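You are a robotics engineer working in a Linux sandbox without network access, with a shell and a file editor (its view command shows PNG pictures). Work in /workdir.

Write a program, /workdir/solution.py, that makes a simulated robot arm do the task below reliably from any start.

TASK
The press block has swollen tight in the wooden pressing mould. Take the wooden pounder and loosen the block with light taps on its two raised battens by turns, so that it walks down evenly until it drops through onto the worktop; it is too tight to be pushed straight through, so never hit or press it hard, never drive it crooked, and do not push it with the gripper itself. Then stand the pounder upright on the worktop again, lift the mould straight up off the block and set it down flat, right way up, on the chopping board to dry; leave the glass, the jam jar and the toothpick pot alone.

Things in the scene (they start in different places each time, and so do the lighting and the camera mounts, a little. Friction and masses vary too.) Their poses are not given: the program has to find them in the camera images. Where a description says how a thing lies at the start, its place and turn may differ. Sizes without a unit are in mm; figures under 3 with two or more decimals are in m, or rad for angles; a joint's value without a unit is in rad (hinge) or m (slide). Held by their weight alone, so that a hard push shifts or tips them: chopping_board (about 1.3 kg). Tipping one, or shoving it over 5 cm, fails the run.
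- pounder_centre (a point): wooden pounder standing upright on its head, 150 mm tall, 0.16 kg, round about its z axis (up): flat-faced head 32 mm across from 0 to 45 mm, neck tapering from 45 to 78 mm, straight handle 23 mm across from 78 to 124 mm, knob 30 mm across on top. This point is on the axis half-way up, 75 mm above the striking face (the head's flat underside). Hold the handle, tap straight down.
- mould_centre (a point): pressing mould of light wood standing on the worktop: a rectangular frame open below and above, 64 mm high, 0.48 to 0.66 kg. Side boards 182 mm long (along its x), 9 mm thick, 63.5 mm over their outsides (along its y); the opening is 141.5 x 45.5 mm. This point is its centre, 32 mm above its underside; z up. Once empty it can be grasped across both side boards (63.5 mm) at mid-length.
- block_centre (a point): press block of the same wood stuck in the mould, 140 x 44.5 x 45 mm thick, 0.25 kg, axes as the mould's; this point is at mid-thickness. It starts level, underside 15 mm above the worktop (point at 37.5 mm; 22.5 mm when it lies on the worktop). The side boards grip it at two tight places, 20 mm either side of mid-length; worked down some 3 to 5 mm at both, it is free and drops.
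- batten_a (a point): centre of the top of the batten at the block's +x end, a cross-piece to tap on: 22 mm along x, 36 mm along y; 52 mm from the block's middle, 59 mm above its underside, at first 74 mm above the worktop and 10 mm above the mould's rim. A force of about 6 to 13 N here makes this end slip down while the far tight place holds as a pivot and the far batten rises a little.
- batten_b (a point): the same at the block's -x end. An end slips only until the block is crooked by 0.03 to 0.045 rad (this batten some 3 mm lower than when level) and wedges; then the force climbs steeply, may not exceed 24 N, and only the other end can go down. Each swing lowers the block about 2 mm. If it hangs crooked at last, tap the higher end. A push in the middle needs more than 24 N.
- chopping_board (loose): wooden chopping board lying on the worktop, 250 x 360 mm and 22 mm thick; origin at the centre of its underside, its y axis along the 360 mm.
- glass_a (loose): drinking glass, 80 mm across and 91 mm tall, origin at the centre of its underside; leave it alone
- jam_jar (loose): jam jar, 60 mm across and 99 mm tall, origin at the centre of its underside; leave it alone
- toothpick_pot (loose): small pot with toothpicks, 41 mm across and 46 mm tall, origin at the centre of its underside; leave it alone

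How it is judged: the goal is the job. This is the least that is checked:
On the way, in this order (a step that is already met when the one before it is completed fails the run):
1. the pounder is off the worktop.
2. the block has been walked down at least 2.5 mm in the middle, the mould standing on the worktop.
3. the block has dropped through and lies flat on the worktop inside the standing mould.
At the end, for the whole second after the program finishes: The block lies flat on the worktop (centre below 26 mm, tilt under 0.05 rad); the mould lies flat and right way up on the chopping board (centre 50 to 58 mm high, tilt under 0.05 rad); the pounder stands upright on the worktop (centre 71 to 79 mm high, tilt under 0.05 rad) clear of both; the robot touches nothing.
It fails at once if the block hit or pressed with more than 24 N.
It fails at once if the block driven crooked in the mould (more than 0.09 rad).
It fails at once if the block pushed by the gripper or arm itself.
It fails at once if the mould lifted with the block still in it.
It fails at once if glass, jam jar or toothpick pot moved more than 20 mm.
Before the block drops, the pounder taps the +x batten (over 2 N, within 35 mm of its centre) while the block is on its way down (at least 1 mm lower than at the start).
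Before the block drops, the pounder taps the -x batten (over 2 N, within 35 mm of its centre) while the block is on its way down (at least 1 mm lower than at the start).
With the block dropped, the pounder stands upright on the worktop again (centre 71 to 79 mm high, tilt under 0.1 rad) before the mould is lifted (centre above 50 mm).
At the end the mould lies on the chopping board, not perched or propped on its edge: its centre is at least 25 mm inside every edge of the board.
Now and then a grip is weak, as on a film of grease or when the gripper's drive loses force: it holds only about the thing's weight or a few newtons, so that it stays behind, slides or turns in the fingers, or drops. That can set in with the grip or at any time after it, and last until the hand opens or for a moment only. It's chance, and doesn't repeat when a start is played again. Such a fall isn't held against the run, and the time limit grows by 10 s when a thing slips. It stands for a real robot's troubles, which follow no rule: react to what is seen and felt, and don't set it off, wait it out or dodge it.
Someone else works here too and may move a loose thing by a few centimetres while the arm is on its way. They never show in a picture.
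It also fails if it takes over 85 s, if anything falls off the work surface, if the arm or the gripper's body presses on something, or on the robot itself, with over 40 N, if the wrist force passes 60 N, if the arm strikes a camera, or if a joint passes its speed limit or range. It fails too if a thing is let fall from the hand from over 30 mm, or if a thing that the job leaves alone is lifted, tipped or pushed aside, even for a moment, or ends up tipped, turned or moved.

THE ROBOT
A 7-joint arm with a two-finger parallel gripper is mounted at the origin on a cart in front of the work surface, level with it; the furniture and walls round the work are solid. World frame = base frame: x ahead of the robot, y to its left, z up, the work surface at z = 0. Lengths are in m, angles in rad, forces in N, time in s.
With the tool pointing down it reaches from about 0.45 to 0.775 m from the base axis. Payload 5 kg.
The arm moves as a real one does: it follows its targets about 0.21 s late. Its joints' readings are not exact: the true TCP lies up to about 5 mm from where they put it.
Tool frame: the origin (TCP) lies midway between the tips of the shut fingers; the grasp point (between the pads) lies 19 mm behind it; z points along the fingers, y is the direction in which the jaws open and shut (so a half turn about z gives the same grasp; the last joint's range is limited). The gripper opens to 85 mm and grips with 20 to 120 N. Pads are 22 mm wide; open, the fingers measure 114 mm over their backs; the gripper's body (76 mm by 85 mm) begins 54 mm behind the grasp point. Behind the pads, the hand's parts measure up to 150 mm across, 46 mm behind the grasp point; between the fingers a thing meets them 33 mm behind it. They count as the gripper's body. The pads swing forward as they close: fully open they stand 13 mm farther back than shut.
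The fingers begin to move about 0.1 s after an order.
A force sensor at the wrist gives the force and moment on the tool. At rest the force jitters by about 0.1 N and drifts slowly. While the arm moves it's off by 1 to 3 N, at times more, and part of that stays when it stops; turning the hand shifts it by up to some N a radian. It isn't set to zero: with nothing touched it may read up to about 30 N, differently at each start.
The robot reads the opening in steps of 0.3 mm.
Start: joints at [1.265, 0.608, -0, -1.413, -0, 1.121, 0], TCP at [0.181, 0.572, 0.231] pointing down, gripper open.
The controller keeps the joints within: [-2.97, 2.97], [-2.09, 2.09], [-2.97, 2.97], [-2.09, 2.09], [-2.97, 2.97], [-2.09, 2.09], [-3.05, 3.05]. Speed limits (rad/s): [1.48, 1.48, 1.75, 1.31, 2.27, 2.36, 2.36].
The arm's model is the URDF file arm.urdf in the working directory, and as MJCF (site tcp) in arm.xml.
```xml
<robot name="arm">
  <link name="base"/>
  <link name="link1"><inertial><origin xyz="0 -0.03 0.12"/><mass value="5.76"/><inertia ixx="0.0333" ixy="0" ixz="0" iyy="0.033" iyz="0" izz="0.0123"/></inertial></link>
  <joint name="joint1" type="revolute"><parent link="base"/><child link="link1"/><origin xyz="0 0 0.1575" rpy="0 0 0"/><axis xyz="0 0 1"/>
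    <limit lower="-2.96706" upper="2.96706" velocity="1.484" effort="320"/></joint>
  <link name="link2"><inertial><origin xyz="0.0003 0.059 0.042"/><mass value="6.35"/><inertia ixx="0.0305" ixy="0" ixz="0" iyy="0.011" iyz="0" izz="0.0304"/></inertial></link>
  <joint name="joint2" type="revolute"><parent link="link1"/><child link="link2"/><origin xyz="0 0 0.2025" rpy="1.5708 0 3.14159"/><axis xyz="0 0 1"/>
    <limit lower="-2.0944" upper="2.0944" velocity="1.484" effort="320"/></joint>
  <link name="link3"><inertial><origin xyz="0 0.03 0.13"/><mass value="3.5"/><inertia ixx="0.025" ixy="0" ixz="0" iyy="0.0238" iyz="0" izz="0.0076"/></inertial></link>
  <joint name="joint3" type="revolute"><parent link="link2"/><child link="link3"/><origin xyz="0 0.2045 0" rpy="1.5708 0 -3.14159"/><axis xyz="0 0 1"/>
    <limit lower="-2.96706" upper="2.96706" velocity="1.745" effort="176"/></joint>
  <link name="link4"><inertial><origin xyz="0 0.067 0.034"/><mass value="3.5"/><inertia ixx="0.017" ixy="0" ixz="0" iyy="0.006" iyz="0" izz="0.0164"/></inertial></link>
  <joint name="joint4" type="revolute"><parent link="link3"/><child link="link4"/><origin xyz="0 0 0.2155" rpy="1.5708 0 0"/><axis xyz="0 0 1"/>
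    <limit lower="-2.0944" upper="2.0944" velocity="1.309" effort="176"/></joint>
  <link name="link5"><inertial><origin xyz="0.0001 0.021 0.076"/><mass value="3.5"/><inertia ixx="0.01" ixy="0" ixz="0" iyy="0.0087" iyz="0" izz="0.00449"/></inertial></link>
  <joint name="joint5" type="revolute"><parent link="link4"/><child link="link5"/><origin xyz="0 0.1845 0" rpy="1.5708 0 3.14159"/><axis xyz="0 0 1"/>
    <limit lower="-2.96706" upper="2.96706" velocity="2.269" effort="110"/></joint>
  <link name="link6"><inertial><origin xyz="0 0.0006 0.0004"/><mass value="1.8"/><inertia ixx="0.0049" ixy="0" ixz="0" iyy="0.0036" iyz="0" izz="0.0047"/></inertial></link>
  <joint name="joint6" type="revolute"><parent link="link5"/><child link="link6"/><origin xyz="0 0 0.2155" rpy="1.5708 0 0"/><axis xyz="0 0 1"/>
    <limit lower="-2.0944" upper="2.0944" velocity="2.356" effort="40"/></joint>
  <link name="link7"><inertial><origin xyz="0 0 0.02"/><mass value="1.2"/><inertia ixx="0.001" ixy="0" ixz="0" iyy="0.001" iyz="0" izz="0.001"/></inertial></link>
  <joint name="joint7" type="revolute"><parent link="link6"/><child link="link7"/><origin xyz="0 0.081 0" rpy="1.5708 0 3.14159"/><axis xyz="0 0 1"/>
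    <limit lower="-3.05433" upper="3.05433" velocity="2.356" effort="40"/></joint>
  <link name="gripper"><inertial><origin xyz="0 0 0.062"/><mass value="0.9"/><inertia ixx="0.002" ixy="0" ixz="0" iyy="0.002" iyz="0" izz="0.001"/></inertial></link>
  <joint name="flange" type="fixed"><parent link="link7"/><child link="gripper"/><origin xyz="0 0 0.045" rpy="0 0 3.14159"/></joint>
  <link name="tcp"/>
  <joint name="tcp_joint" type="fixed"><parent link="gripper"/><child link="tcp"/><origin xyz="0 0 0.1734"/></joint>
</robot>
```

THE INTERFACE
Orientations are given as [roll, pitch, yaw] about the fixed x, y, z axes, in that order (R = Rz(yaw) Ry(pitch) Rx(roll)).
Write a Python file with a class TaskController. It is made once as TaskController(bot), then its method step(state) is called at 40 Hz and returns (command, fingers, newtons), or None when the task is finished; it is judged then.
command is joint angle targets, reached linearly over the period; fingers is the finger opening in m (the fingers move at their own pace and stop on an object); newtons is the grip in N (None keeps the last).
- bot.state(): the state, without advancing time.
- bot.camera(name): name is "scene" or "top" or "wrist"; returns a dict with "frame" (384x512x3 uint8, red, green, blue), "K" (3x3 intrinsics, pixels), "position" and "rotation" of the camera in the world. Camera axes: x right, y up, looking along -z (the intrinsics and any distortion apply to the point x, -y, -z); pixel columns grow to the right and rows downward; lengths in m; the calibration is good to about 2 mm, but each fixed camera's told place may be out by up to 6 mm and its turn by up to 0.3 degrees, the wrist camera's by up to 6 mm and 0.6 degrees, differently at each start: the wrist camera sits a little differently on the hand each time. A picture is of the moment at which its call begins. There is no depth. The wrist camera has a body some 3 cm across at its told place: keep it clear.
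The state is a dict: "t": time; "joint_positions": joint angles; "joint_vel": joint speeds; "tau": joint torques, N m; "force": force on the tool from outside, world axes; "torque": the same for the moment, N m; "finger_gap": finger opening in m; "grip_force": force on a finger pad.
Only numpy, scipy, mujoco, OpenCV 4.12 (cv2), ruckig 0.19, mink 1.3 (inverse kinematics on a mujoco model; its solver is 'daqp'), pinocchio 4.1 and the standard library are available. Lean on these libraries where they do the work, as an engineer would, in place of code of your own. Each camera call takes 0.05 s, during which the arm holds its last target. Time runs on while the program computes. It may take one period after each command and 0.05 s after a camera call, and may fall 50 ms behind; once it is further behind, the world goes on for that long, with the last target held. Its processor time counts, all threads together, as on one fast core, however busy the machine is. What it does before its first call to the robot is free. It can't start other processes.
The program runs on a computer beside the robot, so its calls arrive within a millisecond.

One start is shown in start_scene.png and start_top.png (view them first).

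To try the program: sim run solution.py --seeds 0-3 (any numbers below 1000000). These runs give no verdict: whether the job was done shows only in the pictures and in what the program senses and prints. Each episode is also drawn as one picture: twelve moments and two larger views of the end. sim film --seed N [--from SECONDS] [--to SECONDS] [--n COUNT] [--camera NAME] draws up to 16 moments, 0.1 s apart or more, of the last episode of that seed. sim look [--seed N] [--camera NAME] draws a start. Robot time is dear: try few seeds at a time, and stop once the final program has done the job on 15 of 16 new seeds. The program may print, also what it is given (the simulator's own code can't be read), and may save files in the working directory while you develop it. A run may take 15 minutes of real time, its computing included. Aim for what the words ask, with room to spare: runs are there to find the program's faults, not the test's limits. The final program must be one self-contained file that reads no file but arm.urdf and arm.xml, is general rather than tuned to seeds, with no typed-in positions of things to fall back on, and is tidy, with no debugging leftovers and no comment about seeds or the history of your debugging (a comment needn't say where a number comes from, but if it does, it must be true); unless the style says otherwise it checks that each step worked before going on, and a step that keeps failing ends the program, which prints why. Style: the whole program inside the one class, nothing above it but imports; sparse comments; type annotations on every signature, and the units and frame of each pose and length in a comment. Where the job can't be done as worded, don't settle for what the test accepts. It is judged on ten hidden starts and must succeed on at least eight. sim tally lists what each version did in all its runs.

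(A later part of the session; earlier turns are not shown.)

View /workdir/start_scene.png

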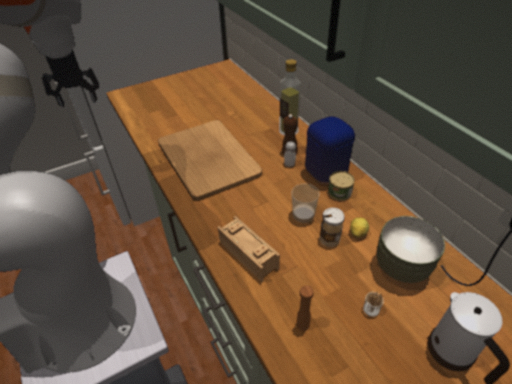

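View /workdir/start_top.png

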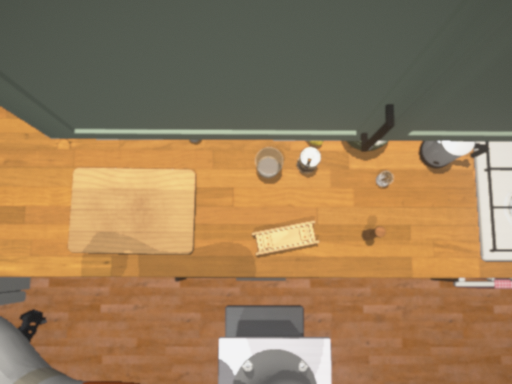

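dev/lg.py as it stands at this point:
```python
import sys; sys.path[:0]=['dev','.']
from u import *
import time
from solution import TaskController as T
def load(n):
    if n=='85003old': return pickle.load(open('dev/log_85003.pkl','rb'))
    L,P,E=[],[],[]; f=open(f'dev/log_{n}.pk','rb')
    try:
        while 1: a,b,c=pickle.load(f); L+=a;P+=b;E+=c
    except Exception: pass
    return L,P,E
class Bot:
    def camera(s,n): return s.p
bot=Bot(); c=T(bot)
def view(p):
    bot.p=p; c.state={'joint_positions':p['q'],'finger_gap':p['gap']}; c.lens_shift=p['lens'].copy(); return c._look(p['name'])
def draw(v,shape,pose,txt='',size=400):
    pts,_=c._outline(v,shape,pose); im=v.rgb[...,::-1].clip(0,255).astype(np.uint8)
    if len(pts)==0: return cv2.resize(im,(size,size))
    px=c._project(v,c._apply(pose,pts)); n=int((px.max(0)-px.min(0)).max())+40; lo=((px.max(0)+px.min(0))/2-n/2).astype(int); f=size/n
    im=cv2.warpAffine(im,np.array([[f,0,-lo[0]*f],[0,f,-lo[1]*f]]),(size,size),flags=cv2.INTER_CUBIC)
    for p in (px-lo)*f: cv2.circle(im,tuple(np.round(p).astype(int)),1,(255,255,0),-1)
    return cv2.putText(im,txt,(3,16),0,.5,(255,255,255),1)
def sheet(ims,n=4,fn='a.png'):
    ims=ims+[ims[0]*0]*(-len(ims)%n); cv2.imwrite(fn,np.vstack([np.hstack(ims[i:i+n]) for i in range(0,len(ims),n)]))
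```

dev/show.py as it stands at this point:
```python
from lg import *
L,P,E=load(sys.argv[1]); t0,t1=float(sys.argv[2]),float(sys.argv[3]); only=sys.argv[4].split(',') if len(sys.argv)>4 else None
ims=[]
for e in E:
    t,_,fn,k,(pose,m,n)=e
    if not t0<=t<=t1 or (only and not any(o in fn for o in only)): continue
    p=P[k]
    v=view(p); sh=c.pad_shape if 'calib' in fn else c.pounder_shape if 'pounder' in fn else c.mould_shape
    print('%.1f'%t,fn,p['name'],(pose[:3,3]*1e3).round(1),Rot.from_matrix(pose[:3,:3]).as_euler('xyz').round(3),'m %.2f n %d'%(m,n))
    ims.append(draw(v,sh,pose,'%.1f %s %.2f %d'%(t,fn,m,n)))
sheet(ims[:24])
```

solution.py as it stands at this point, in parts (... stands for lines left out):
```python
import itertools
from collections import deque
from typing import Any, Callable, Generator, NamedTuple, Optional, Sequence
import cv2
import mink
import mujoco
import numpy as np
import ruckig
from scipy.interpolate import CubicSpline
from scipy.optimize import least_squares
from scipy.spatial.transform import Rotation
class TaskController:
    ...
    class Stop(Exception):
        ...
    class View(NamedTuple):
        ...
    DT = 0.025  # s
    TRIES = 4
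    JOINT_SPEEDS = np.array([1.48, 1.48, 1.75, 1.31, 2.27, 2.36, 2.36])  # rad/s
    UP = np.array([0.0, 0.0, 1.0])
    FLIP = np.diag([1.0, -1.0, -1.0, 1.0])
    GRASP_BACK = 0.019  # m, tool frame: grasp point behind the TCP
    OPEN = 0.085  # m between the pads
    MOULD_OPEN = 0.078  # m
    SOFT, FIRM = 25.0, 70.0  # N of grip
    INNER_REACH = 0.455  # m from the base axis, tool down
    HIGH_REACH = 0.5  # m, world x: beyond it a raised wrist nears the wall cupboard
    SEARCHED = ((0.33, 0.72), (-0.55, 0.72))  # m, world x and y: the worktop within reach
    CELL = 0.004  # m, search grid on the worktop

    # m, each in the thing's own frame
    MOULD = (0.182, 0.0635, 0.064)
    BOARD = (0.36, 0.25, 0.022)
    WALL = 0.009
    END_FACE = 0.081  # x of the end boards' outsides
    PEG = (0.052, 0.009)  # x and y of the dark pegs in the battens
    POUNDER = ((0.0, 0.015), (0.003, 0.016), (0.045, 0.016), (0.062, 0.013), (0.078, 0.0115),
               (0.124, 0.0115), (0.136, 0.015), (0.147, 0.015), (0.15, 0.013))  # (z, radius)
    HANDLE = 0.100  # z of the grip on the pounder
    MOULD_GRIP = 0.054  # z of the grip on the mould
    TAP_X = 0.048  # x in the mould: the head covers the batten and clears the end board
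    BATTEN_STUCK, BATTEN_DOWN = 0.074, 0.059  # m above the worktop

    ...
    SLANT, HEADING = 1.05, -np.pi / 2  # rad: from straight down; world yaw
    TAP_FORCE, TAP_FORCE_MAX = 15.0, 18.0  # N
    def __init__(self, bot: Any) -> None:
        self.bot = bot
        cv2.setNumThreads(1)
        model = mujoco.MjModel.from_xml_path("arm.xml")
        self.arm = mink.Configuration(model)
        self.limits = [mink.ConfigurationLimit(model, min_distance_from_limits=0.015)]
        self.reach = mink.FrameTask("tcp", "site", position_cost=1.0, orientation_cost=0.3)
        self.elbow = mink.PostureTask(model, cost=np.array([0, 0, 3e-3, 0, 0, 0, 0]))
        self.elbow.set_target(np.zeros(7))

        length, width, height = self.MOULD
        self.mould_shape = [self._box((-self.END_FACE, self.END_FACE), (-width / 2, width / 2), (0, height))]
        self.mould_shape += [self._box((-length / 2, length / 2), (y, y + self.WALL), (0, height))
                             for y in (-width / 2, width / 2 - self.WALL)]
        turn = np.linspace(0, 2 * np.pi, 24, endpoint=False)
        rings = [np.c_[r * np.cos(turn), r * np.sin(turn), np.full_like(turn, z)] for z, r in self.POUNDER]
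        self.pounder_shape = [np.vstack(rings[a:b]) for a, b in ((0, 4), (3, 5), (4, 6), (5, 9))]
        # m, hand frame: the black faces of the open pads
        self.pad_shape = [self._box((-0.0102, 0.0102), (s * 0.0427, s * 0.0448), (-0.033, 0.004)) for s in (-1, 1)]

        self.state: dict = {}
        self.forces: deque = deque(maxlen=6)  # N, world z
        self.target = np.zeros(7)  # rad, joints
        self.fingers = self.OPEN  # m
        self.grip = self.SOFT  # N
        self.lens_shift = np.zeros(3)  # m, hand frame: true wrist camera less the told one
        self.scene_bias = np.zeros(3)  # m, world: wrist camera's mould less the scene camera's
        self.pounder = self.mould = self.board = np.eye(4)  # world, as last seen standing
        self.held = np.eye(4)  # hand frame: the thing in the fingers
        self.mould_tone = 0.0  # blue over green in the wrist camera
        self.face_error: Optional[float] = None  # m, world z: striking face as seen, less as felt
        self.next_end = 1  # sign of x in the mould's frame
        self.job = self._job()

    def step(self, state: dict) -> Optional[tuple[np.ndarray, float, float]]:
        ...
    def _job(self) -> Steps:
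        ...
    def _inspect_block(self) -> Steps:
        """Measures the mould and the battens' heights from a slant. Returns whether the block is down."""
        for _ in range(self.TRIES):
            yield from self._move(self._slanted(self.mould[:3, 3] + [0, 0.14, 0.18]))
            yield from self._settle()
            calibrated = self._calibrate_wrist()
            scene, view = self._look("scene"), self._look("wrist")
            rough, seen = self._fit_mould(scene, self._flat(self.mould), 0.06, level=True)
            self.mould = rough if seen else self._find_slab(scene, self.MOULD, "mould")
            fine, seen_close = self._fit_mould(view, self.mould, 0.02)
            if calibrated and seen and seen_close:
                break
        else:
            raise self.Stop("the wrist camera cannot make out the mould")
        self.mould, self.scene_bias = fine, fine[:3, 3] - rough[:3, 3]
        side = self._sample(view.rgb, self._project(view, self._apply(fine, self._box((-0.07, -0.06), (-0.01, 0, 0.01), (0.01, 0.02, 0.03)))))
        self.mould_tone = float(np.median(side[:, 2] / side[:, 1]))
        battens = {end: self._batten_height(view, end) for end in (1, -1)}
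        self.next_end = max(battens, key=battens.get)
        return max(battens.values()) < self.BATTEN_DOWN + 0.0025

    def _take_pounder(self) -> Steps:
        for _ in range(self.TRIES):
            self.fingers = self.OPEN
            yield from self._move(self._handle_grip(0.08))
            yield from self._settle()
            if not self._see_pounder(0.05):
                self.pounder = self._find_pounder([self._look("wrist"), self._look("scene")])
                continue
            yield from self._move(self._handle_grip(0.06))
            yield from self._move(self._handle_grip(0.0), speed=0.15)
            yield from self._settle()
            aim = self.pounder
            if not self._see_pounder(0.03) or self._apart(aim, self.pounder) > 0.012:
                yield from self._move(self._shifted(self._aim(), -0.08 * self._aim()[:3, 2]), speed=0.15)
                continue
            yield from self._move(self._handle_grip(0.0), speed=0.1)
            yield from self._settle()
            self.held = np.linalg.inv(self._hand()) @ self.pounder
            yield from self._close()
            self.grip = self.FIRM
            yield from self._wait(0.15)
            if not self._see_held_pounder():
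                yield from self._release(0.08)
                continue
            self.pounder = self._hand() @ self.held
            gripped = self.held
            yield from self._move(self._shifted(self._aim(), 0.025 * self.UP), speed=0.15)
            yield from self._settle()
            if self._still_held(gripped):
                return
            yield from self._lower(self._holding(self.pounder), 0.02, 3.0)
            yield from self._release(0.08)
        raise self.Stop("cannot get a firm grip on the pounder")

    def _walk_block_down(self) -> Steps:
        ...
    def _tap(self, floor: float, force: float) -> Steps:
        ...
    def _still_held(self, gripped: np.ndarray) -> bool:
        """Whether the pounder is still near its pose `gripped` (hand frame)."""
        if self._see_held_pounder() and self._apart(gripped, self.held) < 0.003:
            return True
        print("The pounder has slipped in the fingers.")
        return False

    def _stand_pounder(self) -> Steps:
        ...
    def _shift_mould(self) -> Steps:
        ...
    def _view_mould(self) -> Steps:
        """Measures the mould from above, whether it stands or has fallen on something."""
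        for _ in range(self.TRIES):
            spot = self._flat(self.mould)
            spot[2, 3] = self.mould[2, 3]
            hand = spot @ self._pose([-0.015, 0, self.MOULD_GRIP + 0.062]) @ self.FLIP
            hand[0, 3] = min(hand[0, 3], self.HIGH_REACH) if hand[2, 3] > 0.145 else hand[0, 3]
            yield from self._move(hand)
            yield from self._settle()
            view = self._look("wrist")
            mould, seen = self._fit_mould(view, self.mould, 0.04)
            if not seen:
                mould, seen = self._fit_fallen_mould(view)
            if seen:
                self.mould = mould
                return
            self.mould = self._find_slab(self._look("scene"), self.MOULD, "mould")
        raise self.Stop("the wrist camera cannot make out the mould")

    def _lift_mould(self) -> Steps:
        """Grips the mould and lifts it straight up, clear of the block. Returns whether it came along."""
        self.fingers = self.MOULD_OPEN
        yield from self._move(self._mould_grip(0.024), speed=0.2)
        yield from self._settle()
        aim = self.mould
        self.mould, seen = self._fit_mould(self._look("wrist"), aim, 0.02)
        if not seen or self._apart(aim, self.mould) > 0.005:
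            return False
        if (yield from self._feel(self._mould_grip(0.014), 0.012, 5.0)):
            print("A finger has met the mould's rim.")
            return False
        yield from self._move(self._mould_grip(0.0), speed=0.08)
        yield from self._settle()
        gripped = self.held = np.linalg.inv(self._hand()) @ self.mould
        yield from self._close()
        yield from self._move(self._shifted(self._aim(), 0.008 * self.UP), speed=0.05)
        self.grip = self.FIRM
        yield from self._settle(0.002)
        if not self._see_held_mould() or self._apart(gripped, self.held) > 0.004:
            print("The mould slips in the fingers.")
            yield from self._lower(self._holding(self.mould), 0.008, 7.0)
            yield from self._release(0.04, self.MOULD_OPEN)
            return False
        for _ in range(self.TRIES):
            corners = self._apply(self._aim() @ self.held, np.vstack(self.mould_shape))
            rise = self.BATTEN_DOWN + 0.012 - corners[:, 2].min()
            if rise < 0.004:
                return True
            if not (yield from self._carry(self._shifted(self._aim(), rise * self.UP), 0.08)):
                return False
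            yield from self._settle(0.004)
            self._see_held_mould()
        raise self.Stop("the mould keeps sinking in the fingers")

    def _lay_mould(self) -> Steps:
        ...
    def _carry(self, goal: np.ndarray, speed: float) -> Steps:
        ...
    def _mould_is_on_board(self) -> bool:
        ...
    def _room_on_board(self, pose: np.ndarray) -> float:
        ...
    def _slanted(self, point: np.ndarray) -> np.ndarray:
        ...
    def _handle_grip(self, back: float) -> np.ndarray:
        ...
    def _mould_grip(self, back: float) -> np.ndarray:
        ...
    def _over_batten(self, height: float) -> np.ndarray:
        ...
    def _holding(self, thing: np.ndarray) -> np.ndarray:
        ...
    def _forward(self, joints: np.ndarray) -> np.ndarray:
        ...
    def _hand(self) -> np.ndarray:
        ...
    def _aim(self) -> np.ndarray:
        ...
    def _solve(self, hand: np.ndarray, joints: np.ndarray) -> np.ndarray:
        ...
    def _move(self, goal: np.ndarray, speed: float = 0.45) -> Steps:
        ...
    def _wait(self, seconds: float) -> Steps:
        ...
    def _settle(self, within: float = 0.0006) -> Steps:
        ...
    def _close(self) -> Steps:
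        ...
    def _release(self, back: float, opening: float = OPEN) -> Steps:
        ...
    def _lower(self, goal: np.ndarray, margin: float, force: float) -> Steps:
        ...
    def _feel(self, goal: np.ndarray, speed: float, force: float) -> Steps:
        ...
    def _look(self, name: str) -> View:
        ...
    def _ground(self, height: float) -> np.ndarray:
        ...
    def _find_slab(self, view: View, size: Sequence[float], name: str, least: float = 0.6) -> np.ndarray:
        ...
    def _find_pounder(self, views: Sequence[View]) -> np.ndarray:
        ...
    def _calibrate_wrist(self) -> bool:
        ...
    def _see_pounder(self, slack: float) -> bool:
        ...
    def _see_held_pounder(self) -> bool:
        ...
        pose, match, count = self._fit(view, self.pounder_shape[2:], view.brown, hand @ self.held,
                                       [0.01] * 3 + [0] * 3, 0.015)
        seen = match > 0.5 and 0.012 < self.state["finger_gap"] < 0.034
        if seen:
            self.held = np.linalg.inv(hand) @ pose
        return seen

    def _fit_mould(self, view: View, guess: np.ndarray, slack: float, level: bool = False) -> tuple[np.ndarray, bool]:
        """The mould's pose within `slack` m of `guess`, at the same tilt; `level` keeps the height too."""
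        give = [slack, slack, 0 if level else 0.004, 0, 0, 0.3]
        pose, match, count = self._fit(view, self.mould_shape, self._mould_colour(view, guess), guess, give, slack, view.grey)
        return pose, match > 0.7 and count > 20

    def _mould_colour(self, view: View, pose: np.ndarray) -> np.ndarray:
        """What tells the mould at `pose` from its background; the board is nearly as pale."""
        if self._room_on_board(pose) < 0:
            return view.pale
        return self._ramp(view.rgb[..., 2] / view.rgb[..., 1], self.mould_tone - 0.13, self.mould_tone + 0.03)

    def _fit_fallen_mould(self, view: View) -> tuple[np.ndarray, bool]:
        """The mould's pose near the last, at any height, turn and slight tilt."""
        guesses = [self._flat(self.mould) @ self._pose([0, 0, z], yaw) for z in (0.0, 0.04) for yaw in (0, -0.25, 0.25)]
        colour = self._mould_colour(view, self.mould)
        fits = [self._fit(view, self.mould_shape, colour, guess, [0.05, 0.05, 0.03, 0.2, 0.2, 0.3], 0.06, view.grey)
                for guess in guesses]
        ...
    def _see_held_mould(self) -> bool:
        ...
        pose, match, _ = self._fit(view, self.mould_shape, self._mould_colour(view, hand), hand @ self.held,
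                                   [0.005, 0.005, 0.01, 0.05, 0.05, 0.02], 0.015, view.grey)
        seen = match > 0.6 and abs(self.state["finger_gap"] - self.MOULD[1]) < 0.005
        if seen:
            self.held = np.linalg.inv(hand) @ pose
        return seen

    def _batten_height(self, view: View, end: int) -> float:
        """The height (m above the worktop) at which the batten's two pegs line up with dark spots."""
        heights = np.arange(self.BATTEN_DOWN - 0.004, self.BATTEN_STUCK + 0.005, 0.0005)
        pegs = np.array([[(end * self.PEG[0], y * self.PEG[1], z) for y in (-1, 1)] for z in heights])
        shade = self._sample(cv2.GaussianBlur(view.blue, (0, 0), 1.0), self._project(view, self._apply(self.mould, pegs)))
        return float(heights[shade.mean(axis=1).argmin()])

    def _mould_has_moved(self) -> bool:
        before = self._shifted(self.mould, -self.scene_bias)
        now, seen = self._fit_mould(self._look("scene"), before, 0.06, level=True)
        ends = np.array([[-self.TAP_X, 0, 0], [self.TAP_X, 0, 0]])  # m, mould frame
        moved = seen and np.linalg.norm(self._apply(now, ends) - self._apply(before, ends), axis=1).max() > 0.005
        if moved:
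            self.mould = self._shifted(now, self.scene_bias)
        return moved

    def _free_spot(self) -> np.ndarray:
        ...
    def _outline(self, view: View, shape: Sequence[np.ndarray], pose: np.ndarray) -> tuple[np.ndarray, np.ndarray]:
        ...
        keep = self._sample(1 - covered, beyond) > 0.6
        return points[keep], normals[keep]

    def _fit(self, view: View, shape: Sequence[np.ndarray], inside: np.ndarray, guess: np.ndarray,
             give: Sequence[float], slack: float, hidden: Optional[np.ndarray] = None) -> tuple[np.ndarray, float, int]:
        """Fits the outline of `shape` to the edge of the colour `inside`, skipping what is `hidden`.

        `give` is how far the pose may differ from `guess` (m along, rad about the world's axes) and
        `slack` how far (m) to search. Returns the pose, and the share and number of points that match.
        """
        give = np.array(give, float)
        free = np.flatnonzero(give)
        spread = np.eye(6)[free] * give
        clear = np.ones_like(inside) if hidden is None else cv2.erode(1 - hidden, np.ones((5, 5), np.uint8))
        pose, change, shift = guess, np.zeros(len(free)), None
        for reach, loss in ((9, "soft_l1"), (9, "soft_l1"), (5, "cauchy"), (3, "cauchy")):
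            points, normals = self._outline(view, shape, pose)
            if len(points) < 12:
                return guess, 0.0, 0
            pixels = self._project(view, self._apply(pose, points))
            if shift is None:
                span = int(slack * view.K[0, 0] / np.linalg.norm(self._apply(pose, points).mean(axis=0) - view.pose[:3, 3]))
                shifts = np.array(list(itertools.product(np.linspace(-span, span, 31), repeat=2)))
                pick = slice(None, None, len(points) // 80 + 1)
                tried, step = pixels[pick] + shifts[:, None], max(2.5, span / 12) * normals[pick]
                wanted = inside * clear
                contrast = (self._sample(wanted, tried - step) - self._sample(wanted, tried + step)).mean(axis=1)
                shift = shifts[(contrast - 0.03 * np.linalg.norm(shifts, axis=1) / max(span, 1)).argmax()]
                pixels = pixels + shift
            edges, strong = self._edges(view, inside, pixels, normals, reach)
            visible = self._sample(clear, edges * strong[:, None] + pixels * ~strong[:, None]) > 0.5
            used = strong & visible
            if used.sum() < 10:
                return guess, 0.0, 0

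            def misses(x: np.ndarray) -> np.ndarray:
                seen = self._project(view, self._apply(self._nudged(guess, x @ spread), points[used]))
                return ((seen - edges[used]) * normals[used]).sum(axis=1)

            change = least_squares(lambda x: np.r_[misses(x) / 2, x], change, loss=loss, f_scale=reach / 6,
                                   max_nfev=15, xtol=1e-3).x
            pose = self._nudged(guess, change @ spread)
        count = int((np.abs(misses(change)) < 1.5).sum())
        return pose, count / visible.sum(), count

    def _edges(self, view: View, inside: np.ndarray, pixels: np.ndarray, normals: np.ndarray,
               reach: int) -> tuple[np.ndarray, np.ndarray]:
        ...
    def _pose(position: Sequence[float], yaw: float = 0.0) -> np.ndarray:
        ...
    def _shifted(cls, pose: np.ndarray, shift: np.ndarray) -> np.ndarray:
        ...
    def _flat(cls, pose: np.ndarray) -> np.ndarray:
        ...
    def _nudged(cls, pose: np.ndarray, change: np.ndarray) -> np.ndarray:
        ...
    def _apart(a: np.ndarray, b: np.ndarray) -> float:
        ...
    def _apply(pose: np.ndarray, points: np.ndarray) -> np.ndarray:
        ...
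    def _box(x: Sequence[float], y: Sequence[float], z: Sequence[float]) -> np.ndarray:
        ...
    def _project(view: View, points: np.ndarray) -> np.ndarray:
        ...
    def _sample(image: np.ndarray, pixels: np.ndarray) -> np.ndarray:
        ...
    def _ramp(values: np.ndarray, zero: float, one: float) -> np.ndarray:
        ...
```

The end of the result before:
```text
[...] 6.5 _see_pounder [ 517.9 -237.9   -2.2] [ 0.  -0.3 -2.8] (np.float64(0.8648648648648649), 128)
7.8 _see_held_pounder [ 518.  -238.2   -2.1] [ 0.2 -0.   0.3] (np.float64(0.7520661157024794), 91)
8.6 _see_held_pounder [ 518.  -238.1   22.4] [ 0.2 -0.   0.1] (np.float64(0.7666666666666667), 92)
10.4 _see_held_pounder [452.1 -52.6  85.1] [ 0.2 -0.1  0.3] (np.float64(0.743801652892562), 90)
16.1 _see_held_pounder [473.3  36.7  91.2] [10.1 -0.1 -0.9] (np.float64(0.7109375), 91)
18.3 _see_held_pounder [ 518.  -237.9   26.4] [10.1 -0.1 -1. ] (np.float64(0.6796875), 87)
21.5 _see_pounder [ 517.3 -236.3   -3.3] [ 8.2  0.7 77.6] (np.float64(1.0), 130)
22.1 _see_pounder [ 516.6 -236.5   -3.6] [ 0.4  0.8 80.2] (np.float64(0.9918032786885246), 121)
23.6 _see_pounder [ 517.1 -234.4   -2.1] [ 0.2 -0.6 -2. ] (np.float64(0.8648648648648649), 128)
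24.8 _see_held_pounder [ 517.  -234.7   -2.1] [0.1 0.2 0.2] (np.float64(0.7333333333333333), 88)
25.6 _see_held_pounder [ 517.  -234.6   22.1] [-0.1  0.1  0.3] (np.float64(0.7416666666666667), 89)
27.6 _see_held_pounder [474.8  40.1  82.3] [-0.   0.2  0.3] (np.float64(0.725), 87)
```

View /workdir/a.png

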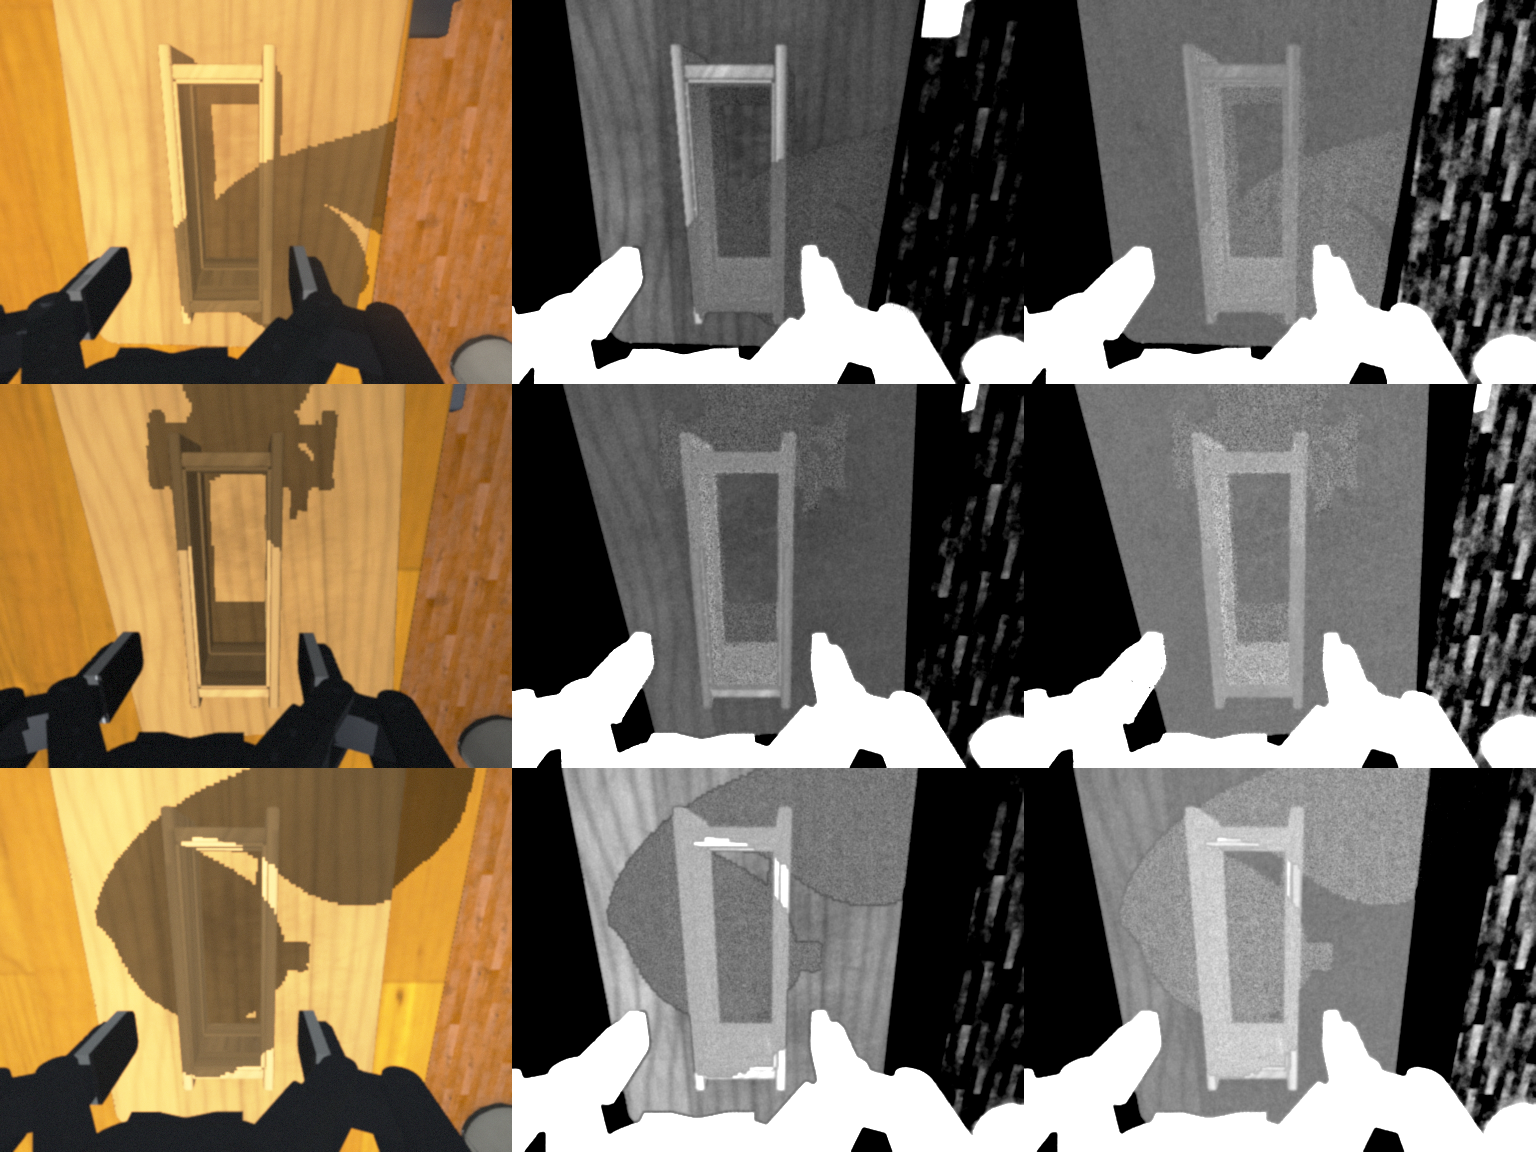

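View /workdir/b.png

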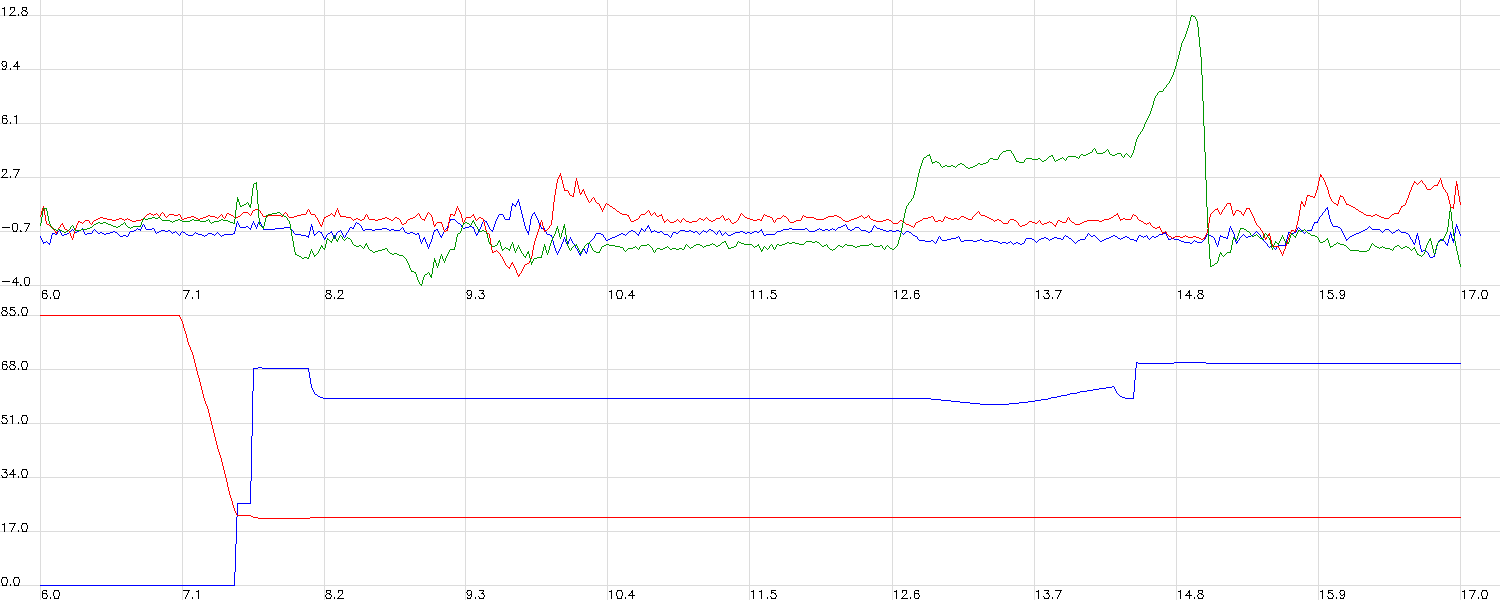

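```bash
cd /workdir && python3 - <<'E'
s=open('solution.py').read()
def between(a,b,new):
    global s
    i=s.index(a); j=s.index(b,i); s=s[:i]+new+s[j:]
def rep(a,b):
    global s
    assert a in s,a
    s=s.replace(a,b)
between("        self.mould_shape = [","        turn =",'''        sides = [self._box((-length / 2, length / 2), (y, y + self.WALL), (0, height))
                 for y in (-width / 2, width / 2 - self.WALL)]
        inner, outer = self.END_BOARD
        self.full_shape = sides + [self._box((-outer, outer), (-width / 2, width / 2), (0, height))]
        self.empty_shape = sides + [self._box((s * inner, s * outer), (-width / 2, width / 2), (0, height)) for s in (-1, 1)]
''')
rep("    END_FACE = 0.081  # x of the end boards' outsides\n","    END_BOARD = (0.07075, 0.081)  # x of its inner and outer face\n")
between("    POUNDER = (","    HANDLE",'''    POUNDER = ((0.0, 0.0143), (0.003, 0.0155), (0.045, 0.0158), (0.062, 0.013), (0.078, 0.0113),
               (0.124, 0.0113), (0.136, 0.0147), (0.147, 0.0147), (0.15, 0.0127))  # (z, radius)
''')
rep("np.vstack(self.mould_shape)","np.vstack(self.full_shape)")
between("    def _fit_mould","    def _batten_height",'''    def _fit_mould(self, view: View, guess: np.ndarray, slack: float, rise: float = 0.004,
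                   tilt: float = 0.0) -> tuple[np.ndarray, float]:
        """The mould's pose and its match, within `slack` m sideways, `rise` m up and `tilt` rad of `guess`."""
        pose, match, count = self._fit(view, *self._mould_looks(view, guess), guess,
                                       [slack, slack, rise, tilt, tilt, 0.3], slack, view.grey)
        lowest = self._apply(pose, np.vstack(self.full_shape))[:, 2].min()
        possible = count > 20 and -0.012 < lowest < self.BATTEN_DOWN + 0.008 and pose[2, 2] > np.cos(0.6)
        return pose, match if possible else 0.0

    def _fit_fallen_mould(self, view: View) -> tuple[np.ndarray, float]:
        """The mould's pose near the last and its match: flat if that fits, else propped on something."""
        flat = self._flat(self.mould)
        ground = self.BOARD[2] if self._room_on_board(flat) > 0 else 0.0
        for heights, rise, tilt in (([ground], 0.004, 0.0), ([0.012, 0.045], 0.02, 0.2)):
            pose, match = max((self._fit_mould(view, flat @ self._pose([0, 0, z], yaw), 0.06, rise, tilt)
                               for z in heights for yaw in (0, -0.25, 0.25)), key=lambda fit: fit[1])
            if match > self.MATCH:
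                break
        return pose, match

    def _mould_looks(self, view: View, pose: np.ndarray) -> tuple[list[np.ndarray], np.ndarray]:
        """The shape and colour that tell the mould at `pose` from its background."""
        if self._room_on_board(pose) < 0:
            return self.full_shape, view.pale
        tone = cv2.GaussianBlur(view.rgb[..., 2] / view.rgb[..., 1], (0, 0), 1.0)
        return self.empty_shape, 2.2 * self._ramp(tone, self.mould_tone - 0.1, self.mould_tone + 0.04)

    def _see_held_mould(self) -> bool:
        view, hand = self._look("wrist"), self._hand()
        guess = hand @ self.held
        pose, match, _ = self._fit(view, *self._mould_looks(view, guess), guess,
                                   [0.005, 0.002, 0.01, 0, 0.08, 0.01], 0.015, view.grey)
        seen = match > 0.5 and abs(self.state["finger_gap"] - self.MOULD[1]) < 0.005
        if seen:
            self.held = np.linalg.inv(hand) @ pose
        return seen

''')
rep("    TRIES = 4\n","    TRIES = 4\n    MATCH = 0.7  # share of an outline that must lie on edges in the picture\n")
rep('''            rough, seen = self._fit_mould(scene, self._flat(self.mould), 0.06, level=True)
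            self.mould = rough if seen else self._find_slab(scene, self.MOULD, "mould")
            fine, seen_close = self._fit_mould(view, self.mould, 0.02)
            if calibrated and seen and seen_close:''','''            rough, far_match = self._fit_mould(scene, self._flat(self.mould), 0.06, rise=0.0)
            self.mould = rough if far_match > self.MATCH else self._find_slab(scene, self.MOULD, "mould")
            fine, near_match = self._fit_mould(view, self.mould, 0.02)
            if calibrated and min(far_match, near_match) > self.MATCH:''')
between("            mould, seen = self._fit_mould(view, self.mould, 0.04)","    def _lift_mould",'''            mould, match = self._fit_mould(view, self.mould, 0.04)
            if match < self.MATCH:
                mould, match = self._fit_fallen_mould(view)
            if match > self.MATCH:
                self.mould = mould
                return
            if self._room_on_board(self.mould) < 0:
                self.mould = self._find_slab(self._look("scene"), self.MOULD, "mould")
        raise self.Stop("cannot make out the mould, right way up, from above")

''')
rep('''        self.mould, seen = self._fit_mould(self._look("wrist"), aim, 0.02)
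        if not seen or self._apart(aim, self.mould) > 0.005:
            return False
''','''        close, match = self._fit_mould(self._look("wrist"), aim, 0.02)
        if match < self.MATCH - 0.1 or self._apart(aim, close) > 0.005:
            return False
        self.mould = close
''')
rep('''now, seen = self._fit_mould(self._look("scene"), before, 0.06, level=True)''','''now, match = self._fit_mould(self._look("scene"), before, 0.06, rise=0.0)''')
rep("moved = seen and","moved = match > self.MATCH and")
rep("spread = np.eye(6)[free] * give","spread = (np.eye(6)[free] * give) @ np.kron(np.eye(2), guess[:3, :3].T)")
rep("(m along, rad about the world's axes)","(m along, rad about its own axes)")
open('solution.py','w').write(s)
E
sed -i 's/c.mould_shape/c.full_shape/' dev/show.py
cat > dev/t2.py <<'E'
from lg import *
ims=[]
for n in ('75859','63333','11575'):
    L,P,E=load(n); print(n)
    c.board=c._find_slab(view(P[0]),c.BOARD,'b')
    k=[e for e in E if e[2]=='_fit_mould'][1]; v0=view(P[k[3]]); fine=k[4][0]
    side = c._sample(v0.rgb, c._project(v0, c._apply(fine, c._box((-0.07, -0.06), (-0.01, 0, 0.01), (0.01, 0.02, 0.03))))); c.mould_tone=np.median(side[:,2]/side[:,1])
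    print(' mould wrist',[(e[4][0][:3,3]*1e3).round(1) for e in E if e[2]=='_fit_mould' and P[e[3]]['name']=='wrist'][:4])
    for e in [e for e in E if e[2]=='_see_pounder'][:2]:
        view(P[e[3]]); c.pounder=e[4][0]; c._see_pounder(.02); print(' pounder',(c.pounder[:3,3]*1e3).round(1))
    e=[e for e in E if e[2]=='_see_held_pounder'][0]; view(P[e[3]]); c.held=np.linalg.inv(c._hand())@e[4][0]; c._see_held_pounder(); print(' held',((c._hand()@c.held)[:3,3]*1e3).round(1),(e[4][0][:3,3]*1e3).round(1))
    hm=[e for e in E if e[2]=='_see_held_mould']; view(P[hm[0][3]]); c.held=np.linalg.inv(c._hand())@c._flat(hm[0][4][0]); c.held[:3,3]=[0,0,.054]
    of=T._fit
    def fit(v,sh,*a,**k):
        r=of(c,v,sh,*a,**k); print('  m %.2f %d'%r[1:],end=''); ims.append(draw(v,sh,r[0],'%.2f'%r[1])); return r
    c._fit=fit
    for e in hm: view(P[e[3]]); print(c._see_held_mould(),(c.held[:3,3]*1e3).round(1),Rot.from_matrix(c.held[:3,:3]).as_euler('xyz').round(3))
    i=[j for j,e in enumerate(E) if e[2]=='_fit_fallen_mould'][0]; e=E[i-1]
    g=c._pose([*c.board[:2,3]+[.02,-.02],.022],-1.5); r=c._fit_mould(view(P[e[3]]),g,.04); print((r[0][:3,3]*1e3).round(1),c.board[:2,3])
    del c._fit
sheet(ims)
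E
python3 dev/t2.py
```

View /workdir/a.png

```text
75859
 mould wrist [array([532.3,  31. ,   0.7]), array([532.2,  30.9,   0.3]), array([532.8,  30.2,   2.2]), array([532.9,  30. ,   2. ])]
 pounder [ 512.1 -302.3   -1.9]
 pounder [ 512.1 -301.7   -0.9]
 held [ 512.7 -301.7   -0.6] [ 513.2 -303.    -2.3]
  m 0.94 267True [-0.7  0.4 54.1] [-3.141 -0.013 -0.006]
  m 0.88 225True [-0.8  0.5 54. ] [-3.141 -0.014 -0.006]
  m 0.41 151False [-0.8  0.5 54. ] [-3.141 -0.014 -0.006]
  m 0.28 123[460.2 434.3  23.5] [0.462 0.434]
63333
 mould wrist [array([462.2,  -2.6,   0.1]), array([462.3,  -2.8,  -0.1]), array([463.4,  -2.8,   1.7]), array([463.8,  -3.3,   1.6])]
 pounder [ 517.3 -239.3   -2.6]
 pounder [ 517.5 -236.6   -0.6]
 held [ 517.7 -237.1   -0.7] [ 518.  -238.2   -2.1]
  m 0.91 259True [ 0.   0.4 54.4] [-3.141  0.    -0.   ]
  m 0.89 255True [-0.1  0.3 54.7] [-3.141 -0.002  0.   ]
  m 0.68 258True [-1.6  0.4 53.5] [-3.141 -0.025 -0.003]
  m 0.74 321[484.1 466.1  23.6] [0.486 0.466]
11575
 mould wrist [array([493.6,  -2.2,   0.8]), array([493.5,  -2.1,   0.8]), array([493.9,  -2.3,   1.7]), array([493.9,  -2.7,   1.4])]
 pounder [ 443.9 -270.3   -2.8]
 pounder [ 443.7 -269.4   -1.3]
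 held [ 443.7 -269.1   -0.7] [ 444.2 -270.5   -2.3]
  m 0.93 267True [-0.6  0.5 54.1] [-3.141 -0.011 -0.004]
  m 0.90 261True [-0.7  0.5 54.2] [-3.141 -0.014 -0.004]
  m 0.67 264True [-1.5 -0.  53.4] [-3.141 -0.028  0.002]
  m 0.80 355[515.1 434.2  23.2] [0.514 0.434]
```

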